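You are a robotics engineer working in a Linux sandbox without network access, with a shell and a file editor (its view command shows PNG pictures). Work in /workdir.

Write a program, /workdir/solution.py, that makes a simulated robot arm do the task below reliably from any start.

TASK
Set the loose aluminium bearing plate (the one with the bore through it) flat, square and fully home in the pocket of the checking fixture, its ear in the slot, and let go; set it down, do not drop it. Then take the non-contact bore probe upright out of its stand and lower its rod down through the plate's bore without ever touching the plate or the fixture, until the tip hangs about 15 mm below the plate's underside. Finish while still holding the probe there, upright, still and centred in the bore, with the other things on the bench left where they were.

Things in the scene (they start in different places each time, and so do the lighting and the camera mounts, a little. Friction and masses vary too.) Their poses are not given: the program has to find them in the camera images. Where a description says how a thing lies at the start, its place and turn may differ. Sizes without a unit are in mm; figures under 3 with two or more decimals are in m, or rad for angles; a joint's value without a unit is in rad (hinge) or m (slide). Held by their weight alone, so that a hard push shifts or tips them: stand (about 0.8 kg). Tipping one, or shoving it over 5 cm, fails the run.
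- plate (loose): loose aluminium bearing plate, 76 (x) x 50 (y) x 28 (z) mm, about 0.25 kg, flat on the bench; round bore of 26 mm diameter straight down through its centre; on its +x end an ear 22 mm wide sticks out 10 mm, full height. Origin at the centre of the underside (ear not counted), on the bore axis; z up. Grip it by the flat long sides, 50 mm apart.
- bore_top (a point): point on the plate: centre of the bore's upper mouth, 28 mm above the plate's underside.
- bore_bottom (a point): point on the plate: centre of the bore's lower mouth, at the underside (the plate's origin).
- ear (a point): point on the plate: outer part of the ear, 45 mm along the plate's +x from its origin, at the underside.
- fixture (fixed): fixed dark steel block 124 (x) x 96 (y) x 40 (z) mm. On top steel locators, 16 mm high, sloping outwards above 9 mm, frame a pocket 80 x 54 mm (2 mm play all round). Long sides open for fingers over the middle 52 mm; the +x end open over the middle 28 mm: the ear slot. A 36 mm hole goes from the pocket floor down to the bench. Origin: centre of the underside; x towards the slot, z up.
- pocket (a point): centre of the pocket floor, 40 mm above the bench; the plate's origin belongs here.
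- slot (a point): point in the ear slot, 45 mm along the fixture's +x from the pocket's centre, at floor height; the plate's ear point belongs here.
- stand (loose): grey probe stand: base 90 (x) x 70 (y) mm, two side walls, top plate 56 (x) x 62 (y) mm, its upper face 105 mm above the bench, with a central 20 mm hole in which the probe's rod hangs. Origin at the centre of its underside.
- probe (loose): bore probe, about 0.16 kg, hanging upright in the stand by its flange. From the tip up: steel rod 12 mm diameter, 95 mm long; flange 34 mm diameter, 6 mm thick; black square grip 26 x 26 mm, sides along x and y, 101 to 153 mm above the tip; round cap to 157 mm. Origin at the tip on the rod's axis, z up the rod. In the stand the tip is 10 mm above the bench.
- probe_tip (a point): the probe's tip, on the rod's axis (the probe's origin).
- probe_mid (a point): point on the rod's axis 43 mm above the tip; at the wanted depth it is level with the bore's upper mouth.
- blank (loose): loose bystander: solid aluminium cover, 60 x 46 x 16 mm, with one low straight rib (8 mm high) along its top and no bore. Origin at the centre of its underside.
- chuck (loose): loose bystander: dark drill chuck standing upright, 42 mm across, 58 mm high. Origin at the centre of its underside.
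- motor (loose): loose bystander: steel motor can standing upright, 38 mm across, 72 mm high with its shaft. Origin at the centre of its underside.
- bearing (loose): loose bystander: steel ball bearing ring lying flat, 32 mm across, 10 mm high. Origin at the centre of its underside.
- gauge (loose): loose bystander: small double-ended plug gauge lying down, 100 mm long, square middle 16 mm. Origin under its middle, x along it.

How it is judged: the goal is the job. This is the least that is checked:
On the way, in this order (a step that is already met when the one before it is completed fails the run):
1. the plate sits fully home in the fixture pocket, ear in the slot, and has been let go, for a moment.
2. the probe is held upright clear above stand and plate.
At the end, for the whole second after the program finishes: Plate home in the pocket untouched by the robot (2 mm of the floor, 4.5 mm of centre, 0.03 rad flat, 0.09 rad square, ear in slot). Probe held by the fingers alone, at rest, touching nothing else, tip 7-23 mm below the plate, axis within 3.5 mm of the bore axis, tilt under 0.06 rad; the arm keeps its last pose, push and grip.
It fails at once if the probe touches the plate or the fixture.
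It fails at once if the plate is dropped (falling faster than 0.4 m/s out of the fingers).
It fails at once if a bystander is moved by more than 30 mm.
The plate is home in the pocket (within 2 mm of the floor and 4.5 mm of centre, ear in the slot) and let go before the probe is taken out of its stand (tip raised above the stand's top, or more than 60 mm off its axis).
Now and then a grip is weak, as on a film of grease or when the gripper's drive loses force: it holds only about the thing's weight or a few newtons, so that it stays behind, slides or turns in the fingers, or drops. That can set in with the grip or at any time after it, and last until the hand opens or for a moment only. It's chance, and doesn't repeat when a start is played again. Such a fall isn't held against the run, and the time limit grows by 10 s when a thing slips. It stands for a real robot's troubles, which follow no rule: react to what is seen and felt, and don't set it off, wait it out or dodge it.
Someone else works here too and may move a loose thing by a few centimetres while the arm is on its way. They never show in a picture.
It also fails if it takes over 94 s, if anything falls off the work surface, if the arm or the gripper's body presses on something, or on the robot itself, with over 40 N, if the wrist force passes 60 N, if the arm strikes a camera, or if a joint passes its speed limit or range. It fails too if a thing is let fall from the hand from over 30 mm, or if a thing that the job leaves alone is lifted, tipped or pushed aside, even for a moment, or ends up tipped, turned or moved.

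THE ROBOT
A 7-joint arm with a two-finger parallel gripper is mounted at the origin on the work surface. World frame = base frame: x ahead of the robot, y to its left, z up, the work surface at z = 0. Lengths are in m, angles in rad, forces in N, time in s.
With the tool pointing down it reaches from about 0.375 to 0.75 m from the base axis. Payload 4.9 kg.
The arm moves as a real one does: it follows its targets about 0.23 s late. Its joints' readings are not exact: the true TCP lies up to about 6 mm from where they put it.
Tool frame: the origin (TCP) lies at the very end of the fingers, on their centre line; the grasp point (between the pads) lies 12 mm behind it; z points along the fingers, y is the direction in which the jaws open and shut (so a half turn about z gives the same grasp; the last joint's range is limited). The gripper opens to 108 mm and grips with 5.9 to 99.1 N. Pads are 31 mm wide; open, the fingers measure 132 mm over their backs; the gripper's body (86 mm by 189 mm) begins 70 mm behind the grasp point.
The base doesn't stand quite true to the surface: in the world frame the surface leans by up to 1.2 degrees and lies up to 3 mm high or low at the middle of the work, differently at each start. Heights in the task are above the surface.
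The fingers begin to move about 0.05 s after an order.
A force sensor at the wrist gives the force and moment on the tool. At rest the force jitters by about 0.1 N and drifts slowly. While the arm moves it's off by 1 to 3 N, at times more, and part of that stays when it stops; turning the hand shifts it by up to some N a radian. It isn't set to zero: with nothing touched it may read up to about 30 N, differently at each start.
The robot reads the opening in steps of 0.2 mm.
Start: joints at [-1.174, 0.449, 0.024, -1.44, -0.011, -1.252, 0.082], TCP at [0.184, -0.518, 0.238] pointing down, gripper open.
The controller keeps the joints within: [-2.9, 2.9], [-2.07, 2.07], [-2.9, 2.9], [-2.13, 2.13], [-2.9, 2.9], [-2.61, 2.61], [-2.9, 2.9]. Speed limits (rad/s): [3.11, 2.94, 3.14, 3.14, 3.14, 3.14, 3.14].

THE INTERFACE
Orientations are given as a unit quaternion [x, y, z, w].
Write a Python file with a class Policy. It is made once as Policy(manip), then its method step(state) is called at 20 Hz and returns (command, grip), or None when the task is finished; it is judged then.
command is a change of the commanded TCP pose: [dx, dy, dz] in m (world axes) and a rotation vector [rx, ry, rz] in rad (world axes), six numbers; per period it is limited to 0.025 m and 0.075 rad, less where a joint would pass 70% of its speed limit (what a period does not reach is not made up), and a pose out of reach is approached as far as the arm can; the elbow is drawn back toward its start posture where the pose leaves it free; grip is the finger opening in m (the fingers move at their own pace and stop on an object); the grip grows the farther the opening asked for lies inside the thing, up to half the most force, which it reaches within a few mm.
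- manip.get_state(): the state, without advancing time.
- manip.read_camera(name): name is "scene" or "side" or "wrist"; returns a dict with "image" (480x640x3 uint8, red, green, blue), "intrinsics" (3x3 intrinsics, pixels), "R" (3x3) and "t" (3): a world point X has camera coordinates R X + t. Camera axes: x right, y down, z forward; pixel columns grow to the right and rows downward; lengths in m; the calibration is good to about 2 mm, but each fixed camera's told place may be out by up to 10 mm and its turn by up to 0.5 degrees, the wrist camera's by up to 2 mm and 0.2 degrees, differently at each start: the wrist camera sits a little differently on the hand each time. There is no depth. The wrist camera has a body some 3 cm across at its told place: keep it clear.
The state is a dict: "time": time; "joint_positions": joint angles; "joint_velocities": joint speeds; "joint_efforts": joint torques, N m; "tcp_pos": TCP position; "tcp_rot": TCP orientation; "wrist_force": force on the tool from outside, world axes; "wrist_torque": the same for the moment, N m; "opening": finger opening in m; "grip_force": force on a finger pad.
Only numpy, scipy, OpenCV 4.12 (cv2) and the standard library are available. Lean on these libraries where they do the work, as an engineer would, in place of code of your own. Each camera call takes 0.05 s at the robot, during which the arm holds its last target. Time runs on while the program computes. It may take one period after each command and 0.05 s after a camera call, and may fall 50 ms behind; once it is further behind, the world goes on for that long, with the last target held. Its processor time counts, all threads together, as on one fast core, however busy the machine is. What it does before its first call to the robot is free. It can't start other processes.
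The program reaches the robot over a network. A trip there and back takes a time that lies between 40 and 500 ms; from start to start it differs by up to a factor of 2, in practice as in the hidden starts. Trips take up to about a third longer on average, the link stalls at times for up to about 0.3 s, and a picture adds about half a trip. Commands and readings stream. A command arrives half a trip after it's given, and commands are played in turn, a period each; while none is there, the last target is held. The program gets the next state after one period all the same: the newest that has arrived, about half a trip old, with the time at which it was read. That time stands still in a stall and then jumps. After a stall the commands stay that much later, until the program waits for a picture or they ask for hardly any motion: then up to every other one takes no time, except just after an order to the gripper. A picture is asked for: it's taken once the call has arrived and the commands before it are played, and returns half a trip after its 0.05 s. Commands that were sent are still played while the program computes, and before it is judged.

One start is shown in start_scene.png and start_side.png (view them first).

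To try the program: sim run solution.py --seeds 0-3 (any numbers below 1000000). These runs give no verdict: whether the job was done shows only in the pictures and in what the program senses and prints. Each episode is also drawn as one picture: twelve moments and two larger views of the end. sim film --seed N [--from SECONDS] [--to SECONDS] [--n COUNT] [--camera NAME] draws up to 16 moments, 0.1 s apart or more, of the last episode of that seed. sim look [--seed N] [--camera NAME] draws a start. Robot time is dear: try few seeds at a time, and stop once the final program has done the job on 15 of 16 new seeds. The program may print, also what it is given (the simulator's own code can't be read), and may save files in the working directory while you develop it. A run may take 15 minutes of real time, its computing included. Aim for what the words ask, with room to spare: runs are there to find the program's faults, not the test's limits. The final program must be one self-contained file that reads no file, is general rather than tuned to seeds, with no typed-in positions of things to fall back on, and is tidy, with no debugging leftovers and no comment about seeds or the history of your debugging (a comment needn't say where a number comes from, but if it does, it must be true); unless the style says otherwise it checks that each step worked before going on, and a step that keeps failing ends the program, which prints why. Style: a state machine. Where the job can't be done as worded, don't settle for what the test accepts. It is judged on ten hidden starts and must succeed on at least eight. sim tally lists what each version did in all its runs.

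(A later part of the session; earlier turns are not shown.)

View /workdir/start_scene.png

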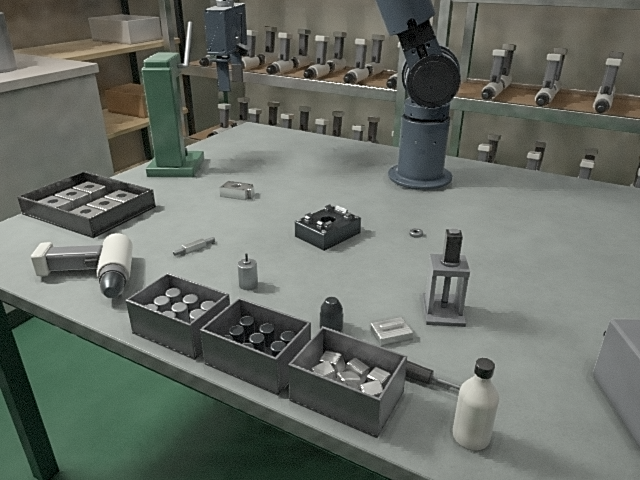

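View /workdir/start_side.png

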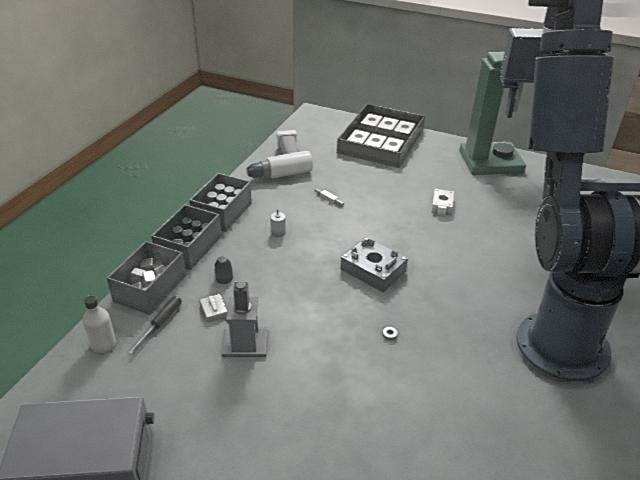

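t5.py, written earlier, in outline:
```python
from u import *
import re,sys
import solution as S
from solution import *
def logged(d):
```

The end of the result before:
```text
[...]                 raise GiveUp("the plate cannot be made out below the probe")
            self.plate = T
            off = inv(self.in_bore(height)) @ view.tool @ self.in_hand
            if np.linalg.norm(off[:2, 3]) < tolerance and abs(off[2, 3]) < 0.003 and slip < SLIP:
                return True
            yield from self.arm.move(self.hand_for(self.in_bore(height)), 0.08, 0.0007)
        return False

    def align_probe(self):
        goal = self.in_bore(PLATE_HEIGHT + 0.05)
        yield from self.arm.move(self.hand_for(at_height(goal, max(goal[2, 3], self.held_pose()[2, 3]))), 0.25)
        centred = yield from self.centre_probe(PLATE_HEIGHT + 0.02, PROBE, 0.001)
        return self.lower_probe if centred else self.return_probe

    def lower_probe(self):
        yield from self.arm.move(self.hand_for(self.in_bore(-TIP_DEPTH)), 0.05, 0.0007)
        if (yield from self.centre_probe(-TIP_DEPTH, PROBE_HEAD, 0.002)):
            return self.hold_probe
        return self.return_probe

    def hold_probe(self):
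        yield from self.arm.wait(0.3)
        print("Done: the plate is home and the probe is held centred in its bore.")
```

```bash
cd /workdir; python3 -c "
from t5 import *
P=load('s_0')[0];c=P[0]
print('press base corners',[back(c,uv,0)[:2] for uv in [(132,176),(182,180),(194,160)]])
for d in sorted(x[5:] for x in glob.glob('data/r0*')):
    L=list(logged(d));g=lambda k:([T for n,m,T in L if m==k and n>4] or [np.eye(4)])[0]
    print(d,'probe',g('head')[:2,3],'fix',g('fix')[:2,3],'plate',g('plate')[:2,3],round(apart(g('head'),g('fix')),2))
"; awk 'length>120{print FILENAME": "FNR": "length}' vis.py ctl.py; sed -n '/^def best/,/^class Policy/p' solution.py
```

```text
press base corners [array([ 0.387, -0.722]), array([ 0.341, -0.576]), array([ 0.182, -0.664])]
r005 probe [ 0.529 -0.394] fix [ 0.447 -0.04 ] plate [0.411 0.332] 0.36
r006 probe [ 0.381 -0.242] fix [0.587 0.047] plate [0.485 0.244] 0.35
r007 probe [ 0.412 -0.406] fix [0.597 0.053] plate [0.541 0.356] 0.49
r008 probe [0.617 0.337] fix [ 0.519 -0.112] plate [ 0.492 -0.311] 0.46
r009 probe [ 0.486 -0.389] fix [ 0.525 -0.008] plate [0.524 0.358] 0.38
r010 probe [ 0.525 -0.301] fix [0.573 0.081] plate [0.529 0.431] 0.38
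r011 probe [ 0.412 -0.406] fix [0.597 0.053] plate [0.541 0.355] 0.49
r012 probe [0.617 0.337] fix [ 0.519 -0.112] plate [ 0.492 -0.31 ] 0.46
r013 probe [0.482 0.313] fix [ 0.559 -0.024] plate [ 0.497 -0.309] 0.35
r014 probe [0. 0.] fix [0.659 0.107] plate [ 0.378 -0.28 ] 0.67
r015 probe [ 0.535 -0.444] fix [ 0.567 -0.05 ] plate [0.466 0.393] 0.4
r016 probe [0.527 0.309] fix [ 0.644 -0.09 ] plate [ 0.373 -0.363] 0.42
r017 probe [0. 0.] fix [0.657 0.107] plate [ 0.378 -0.28 ] 0.67
r018 probe [0. 0.] fix [ 0.567 -0.05 ] plate [0.466 0.393] 0.57
r019 probe [0.498 0.316] fix [0.657 0.107] plate [ 0.378 -0.28 ] 0.26
r020 probe [0. 0.] fix [ 0.567 -0.05 ] plate [0.466 0.393] 0.57
vis.py: 144: 121
ctl.py: 244: 125
ctl.py: 401: 126
def best(scored):
    return max(scored, key=lambda item: item[0])


def detect(model, view, height, lean, spread=STANDING):
    """Scored poses of things like the model that stand at the given height, best first."""
    yaws = np.arange(0, 2 * np.pi, np.pi / 45)
    turned = np.vstack([moved(model.top[::2], pose(rotvec=yaw * UP)) for yaw in yaws])
    found = []
    for place in marks(model, view, height, 4):
        merit = agreement(view, pose(place, lean), turned).reshape(len(yaws), -1).mean(1)
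        if merit.max() > 0.25:
            T = pose(place, lean) @ pose(rotvec=yaws[merit.argmax()] * UP)
            T = fit(model, T, view, spread)
            found.append((score(model, T, view), T))
    return sorted(found, key=lambda item: -item[0])


def fit_askew(model, T, view):
    """Score and pose of a thing near T that may be tilted any way and lie either way round."""
    mark = model.mark_height * UP
    tilts = [(0, 0, 0), (0.2, 0, 0), (-0.2, 0, 0), (0, 0.2, 0), (0, -0.2, 0)]
    fits = [fit(model, T @ end @ pose(mark, tilt) @ pose(-mark), view, ANY_POSE, WIDE_SEARCH)
            for end in (np.eye(4), HALF_TURN) for tilt in tilts]
    return best((score(model, T, view), T) for T in fits)


def fit_between_pads(model, view, in_hand, spread, reaches=(6, 4, 3, 2, 2)):
    """Score and pose of a held thing that sits about as given in the tool frame."""
    T = fit(model, view.tool @ in_hand, view, spread, reaches, pivot=view.tool @ pose(PADS))
    return score(model, T, view), T


def search_between_pads(model, view, in_hand):
    """Score and pose of a held thing that may have slid and turned in the plane of the pads."""
    edges = moved(view.visible_edges(model, view.tool @ in_hand), in_hand)
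    edges = edges[::1 + len(edges) // 70]
    if len(edges) == 0:
        return 0.0, view.tool @ in_hand
    slides = np.mgrid[-6:6.1:1.0, 0:1, -4:40:1.5].reshape(3, -1).T * MM
    tried = []
    for pitch in np.arange(-0.3, 0.31, 0.025):
        turn = pose(PADS, (0, pitch, 0)) @ pose(-PADS)
        batch = np.tile(moved(edges, turn), (len(slides), 1))
        batch[:, :3] += np.repeat(slides, len(edges), axis=0)
        merit = agreement(view, view.tool, batch).reshape(len(slides), -1).mean(1)
        tried.append((merit.max(), pose(slides[merit.argmax()]) @ turn @ in_hand))
    return best(fit_between_pads(model, view, T, SLIPPED) for _, T in sorted(tried, key=lambda item: -item[0])[:3])


def track_between_pads(model, view, in_hand):
    """Score and pose of a held thing. A slip is believed only if it explains the picture clearly better."""
    merit, T = fit_between_pads(model, view, in_hand, SLIPPING)
    slipped = [fit_between_pads(model, view, pose(slide * UP) @ in_hand, SLIPPING)
               for slide in (-0.003, 0.003, 0.007, 0.012)]
    if merit < SURE:
        slipped.append(search_between_pads(model, view, in_hand))
    return best(slipped) if best(slipped)[0] > merit + 0.04 else (merit, T)


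def ear_evidence(T, view):
    """Positive if the plate's ear is at its +x end; zero unless both ends are in sight."""
    ends = T, T @ HALF_TURN
    if not all(view.shows(apply(end, EAR[:, :3])).all() for end in ends):
        return 0.0
    front, back = (match_edges(view, end, EAR, 2)[3].mean() for end in ends)
    return front - back


def slot_evidence(T, view):
    """Positive if the fixture's +x end is the open one: it has a gap where the other has a bar."""
    def relief(end, ys):
        x, y = np.meshgrid(end * np.arange(39, 52, 0.5), ys)
        points = apply(T, np.c_[x.ravel(), y.ravel(), np.full(x.size, 54)] * MM)
        if not view.shows(points).all():
            return np.nan
        profile = sample(view.image, view.project(points).reshape(*x.shape, 2)).mean(0)
        return np.abs(np.diff(profile)).sum()

    middle, flank = np.arange(-9, 10), np.arange(20, 26)
    bar = relief(-1, middle) - relief(1, middle)
    flanks = sum(relief(1, side * flank) - relief(-1, side * flank) for side in (1, -1)) / 2
    return np.nan_to_num(bar + flanks)


# ---------------------------------------------------------------- the arm

PERIOD = 0.05
MID_TWIST = 0.12  # turn of the hand from the radial direction with the last joint in mid-range
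MAX_STRAIN = 2.65  # turn from there that still leaves the last joint a margin
TURN_SPEED = 1.35
FIRM_GRIP = 20.0


def lean_of(axis):
    """The rotation vector that takes the vertical onto the axis."""
    hinge = np.cross(UP, axis)
    return hinge * angle_between(UP, axis) / (np.linalg.norm(hinge) + 1e-12)


def to_polar(tool):
    """Radius, azimuth, height, twist and lean (x, y): moves blend these, going round the base."""
    x, y, z = tool[:3, 3]
    lean, azimuth = lean_of(-tool[:3, 2]), np.arctan2(y, x)
    twist = wrap(yaw_of(pose(rotvec=-lean) @ tool) - azimuth)
    return np.array([np.hypot(x, y), azimuth, z, twist, lean[0], lean[1]])


def from_polar(radius, azimuth, z, twist=0.0, lean_x=0.0, lean_y=0.0):
    place = pose((radius * np.cos(azimuth), radius * np.sin(azimuth), z), (lean_x, lean_y, 0))
    return place @ pose(rotvec=(azimuth + twist) * UP) @ FLIP


def twist_of(tool):
    return to_polar(tool)[3]


def strain_of(tool):
    return abs(twist_of(tool) - MID_TWIST)


class Arm:
    """Keeps the commanded pose. Its motions are generators of (command, grip)."""

    def __init__(self, manip):
        self.manip = manip
        self.state = manip.get_state()
        self.target = self.measured()
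        self.grip = self.state["opening"]
        picture = manip.read_camera("wrist")
        self.mount = inv(self.target) @ inv(extrinsics(picture))

    def measured(self):
        return pose(self.state["tcp_pos"], Rotation.from_quat(self.state["tcp_rot"]).as_rotvec())

    def look(self):
        return View(self.manip.read_camera("wrist"), self.mount, self.state["opening"])

    def command(self, target):
        change = np.r_[target[:3, 3] - self.target[:3, 3], rotvec_of(target @ inv(self.target))]
        self.target = target
        return change, self.grip

    def wait(self, seconds):
        for _ in range(round(seconds / PERIOD)):
            yield self.command(self.target)

    def settle(self, tolerance):
        """Wait for the arm to arrive. If it stays far off, take its pose as the commanded one."""
        for _ in range(30):
            off = inv(self.target) @ self.measured()
            error = np.linalg.norm(off[:3, 3]) + 0.1 * np.linalg.norm(rotvec_of(off))
            if error < tolerance:
                return
            yield self.command(self.target)
        if error > 0.005:
            self.target = self.measured()

    def path(self, goal, speed):
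        """One target per period, with the speed eased in and out."""
        start, end = to_polar(self.target), to_polar(goal)
        change = end - start
        distance = np.linalg.norm([change[0], change[1] * max(start[0], end[0]), change[2]])
        turn = np.hypot(max(abs(change[3]), abs(change[1] + change[3])), np.linalg.norm(change[4:]))
        cruise = int(np.ceil(max(distance / speed, turn / TURN_SPEED, 0.2) / PERIOD))
        pace = np.convolve(np.ones(cruise), np.hanning(min(cruise, 9) + 2)[1:-1])
        return [from_polar(*(start + change * u)) for u in np.cumsum(pace) / pace.sum()]

    def move(self, goal, speed=0.4, tolerance=0.002):
        """Move smoothly with the given top speed; without a tolerance, do not wait for the arrival."""
        for target in self.path(goal, speed):
            yield self.command(target)
        if tolerance:
            yield from self.settle(tolerance)

    def feel(self, goal, speed, limit):
        """Move at a steady low speed until the force changes by the limit; tell whether it did."""
        rest, start = self.state["wrist_force"].copy(), self.target
        way = goal[:3, 3] - start[:3, 3]
        steps = max(1, int(np.ceil(np.linalg.norm(way) / speed / PERIOD)))
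        for step in range(1, steps + 10):
            yield self.command(pose(way * min(1, step / steps)) @ start)
            if np.linalg.norm(self.state["wrist_force"] - rest) > limit:
                yield self.command(pose(self.state["tcp_pos"] - self.target[:3, 3]) @ self.target)
                yield from self.wait(0.3)
                return True
        return False

    def open(self, opening):
        self.grip = opening
        for _ in range(40):
            if abs(self.state["opening"] - opening) < 0.003:
                return
            yield self.command(self.target)

    def grips_firmly(self):
        return self.state["grip_force"] > FIRM_GRIP

    def close_on(self, width):
        """Grip; tell whether the fingers stopped on something of that width."""
        self.grip = width - 0.015
        for _ in range(24):
            yield self.command(self.target)
            if self.grips_firmly() or self.state["opening"] < width - 0.01:
                break
        yield from self.wait(0.25)
        return abs(self.state["opening"] - width) < 0.003


# ---------------------------------------------------------------- the job

WIDTH = {PLATE: 0.050, PROBE: 0.026}    # across the gripped faces
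OPENING = {PLATE: 0.082, PROBE: 0.064}  # of the fingers on the way in
LEVER = {PLATE: 0.045, PROBE: 0.120}    # from the pads to the thing's far end
PLATE_GRASP = pose((0.002, 0, 0.007))   # fingertips, in the plate's frame
PROBE_GRASP = pose((0, 0, 0.112))       # fingertips, in the probe's frame
PROBE_OUTLINE = PROBE.solids + [box(-7, 7, -7, 7, -2, 95), box(-18, 18, -18, 18, 94, 102)]
POCKET_FLOOR = 0.040
PLATE_HEIGHT = 0.028
TIP_IN_STAND = 0.010
STAND_HEIGHT = 0.105
TIP_DEPTH = 0.015
TRAVEL_HEIGHT = 0.21  # of the fingertips; clears the probe in its stand
CARRY_HEIGHT = 0.085  # of the plate's underside; clears everything but the stand
REACH = (0.3, 0.78)
SURVEY = [from_polar(radius, azimuth, 0.39) for radius, azimuth in
          [(0.58, -0.55), (0.58, 0.0), (0.58, 0.55), (0.48, 0.85), (0.48, 0.3), (0.48, -0.3), (0.48, -0.85)]]
NOT_FOUND = (0.0, None)
MAX_VISITS = 6
MAX_SHIFT = 0.016  # up to here a slip is made up for; beyond it the thing is gripped anew
SLIP = 0.004  # a shift in the fingers beyond this is no error of measurement


class GiveUp(Exception):
    """The job cannot go on; the message says why."""


class Policy:
```

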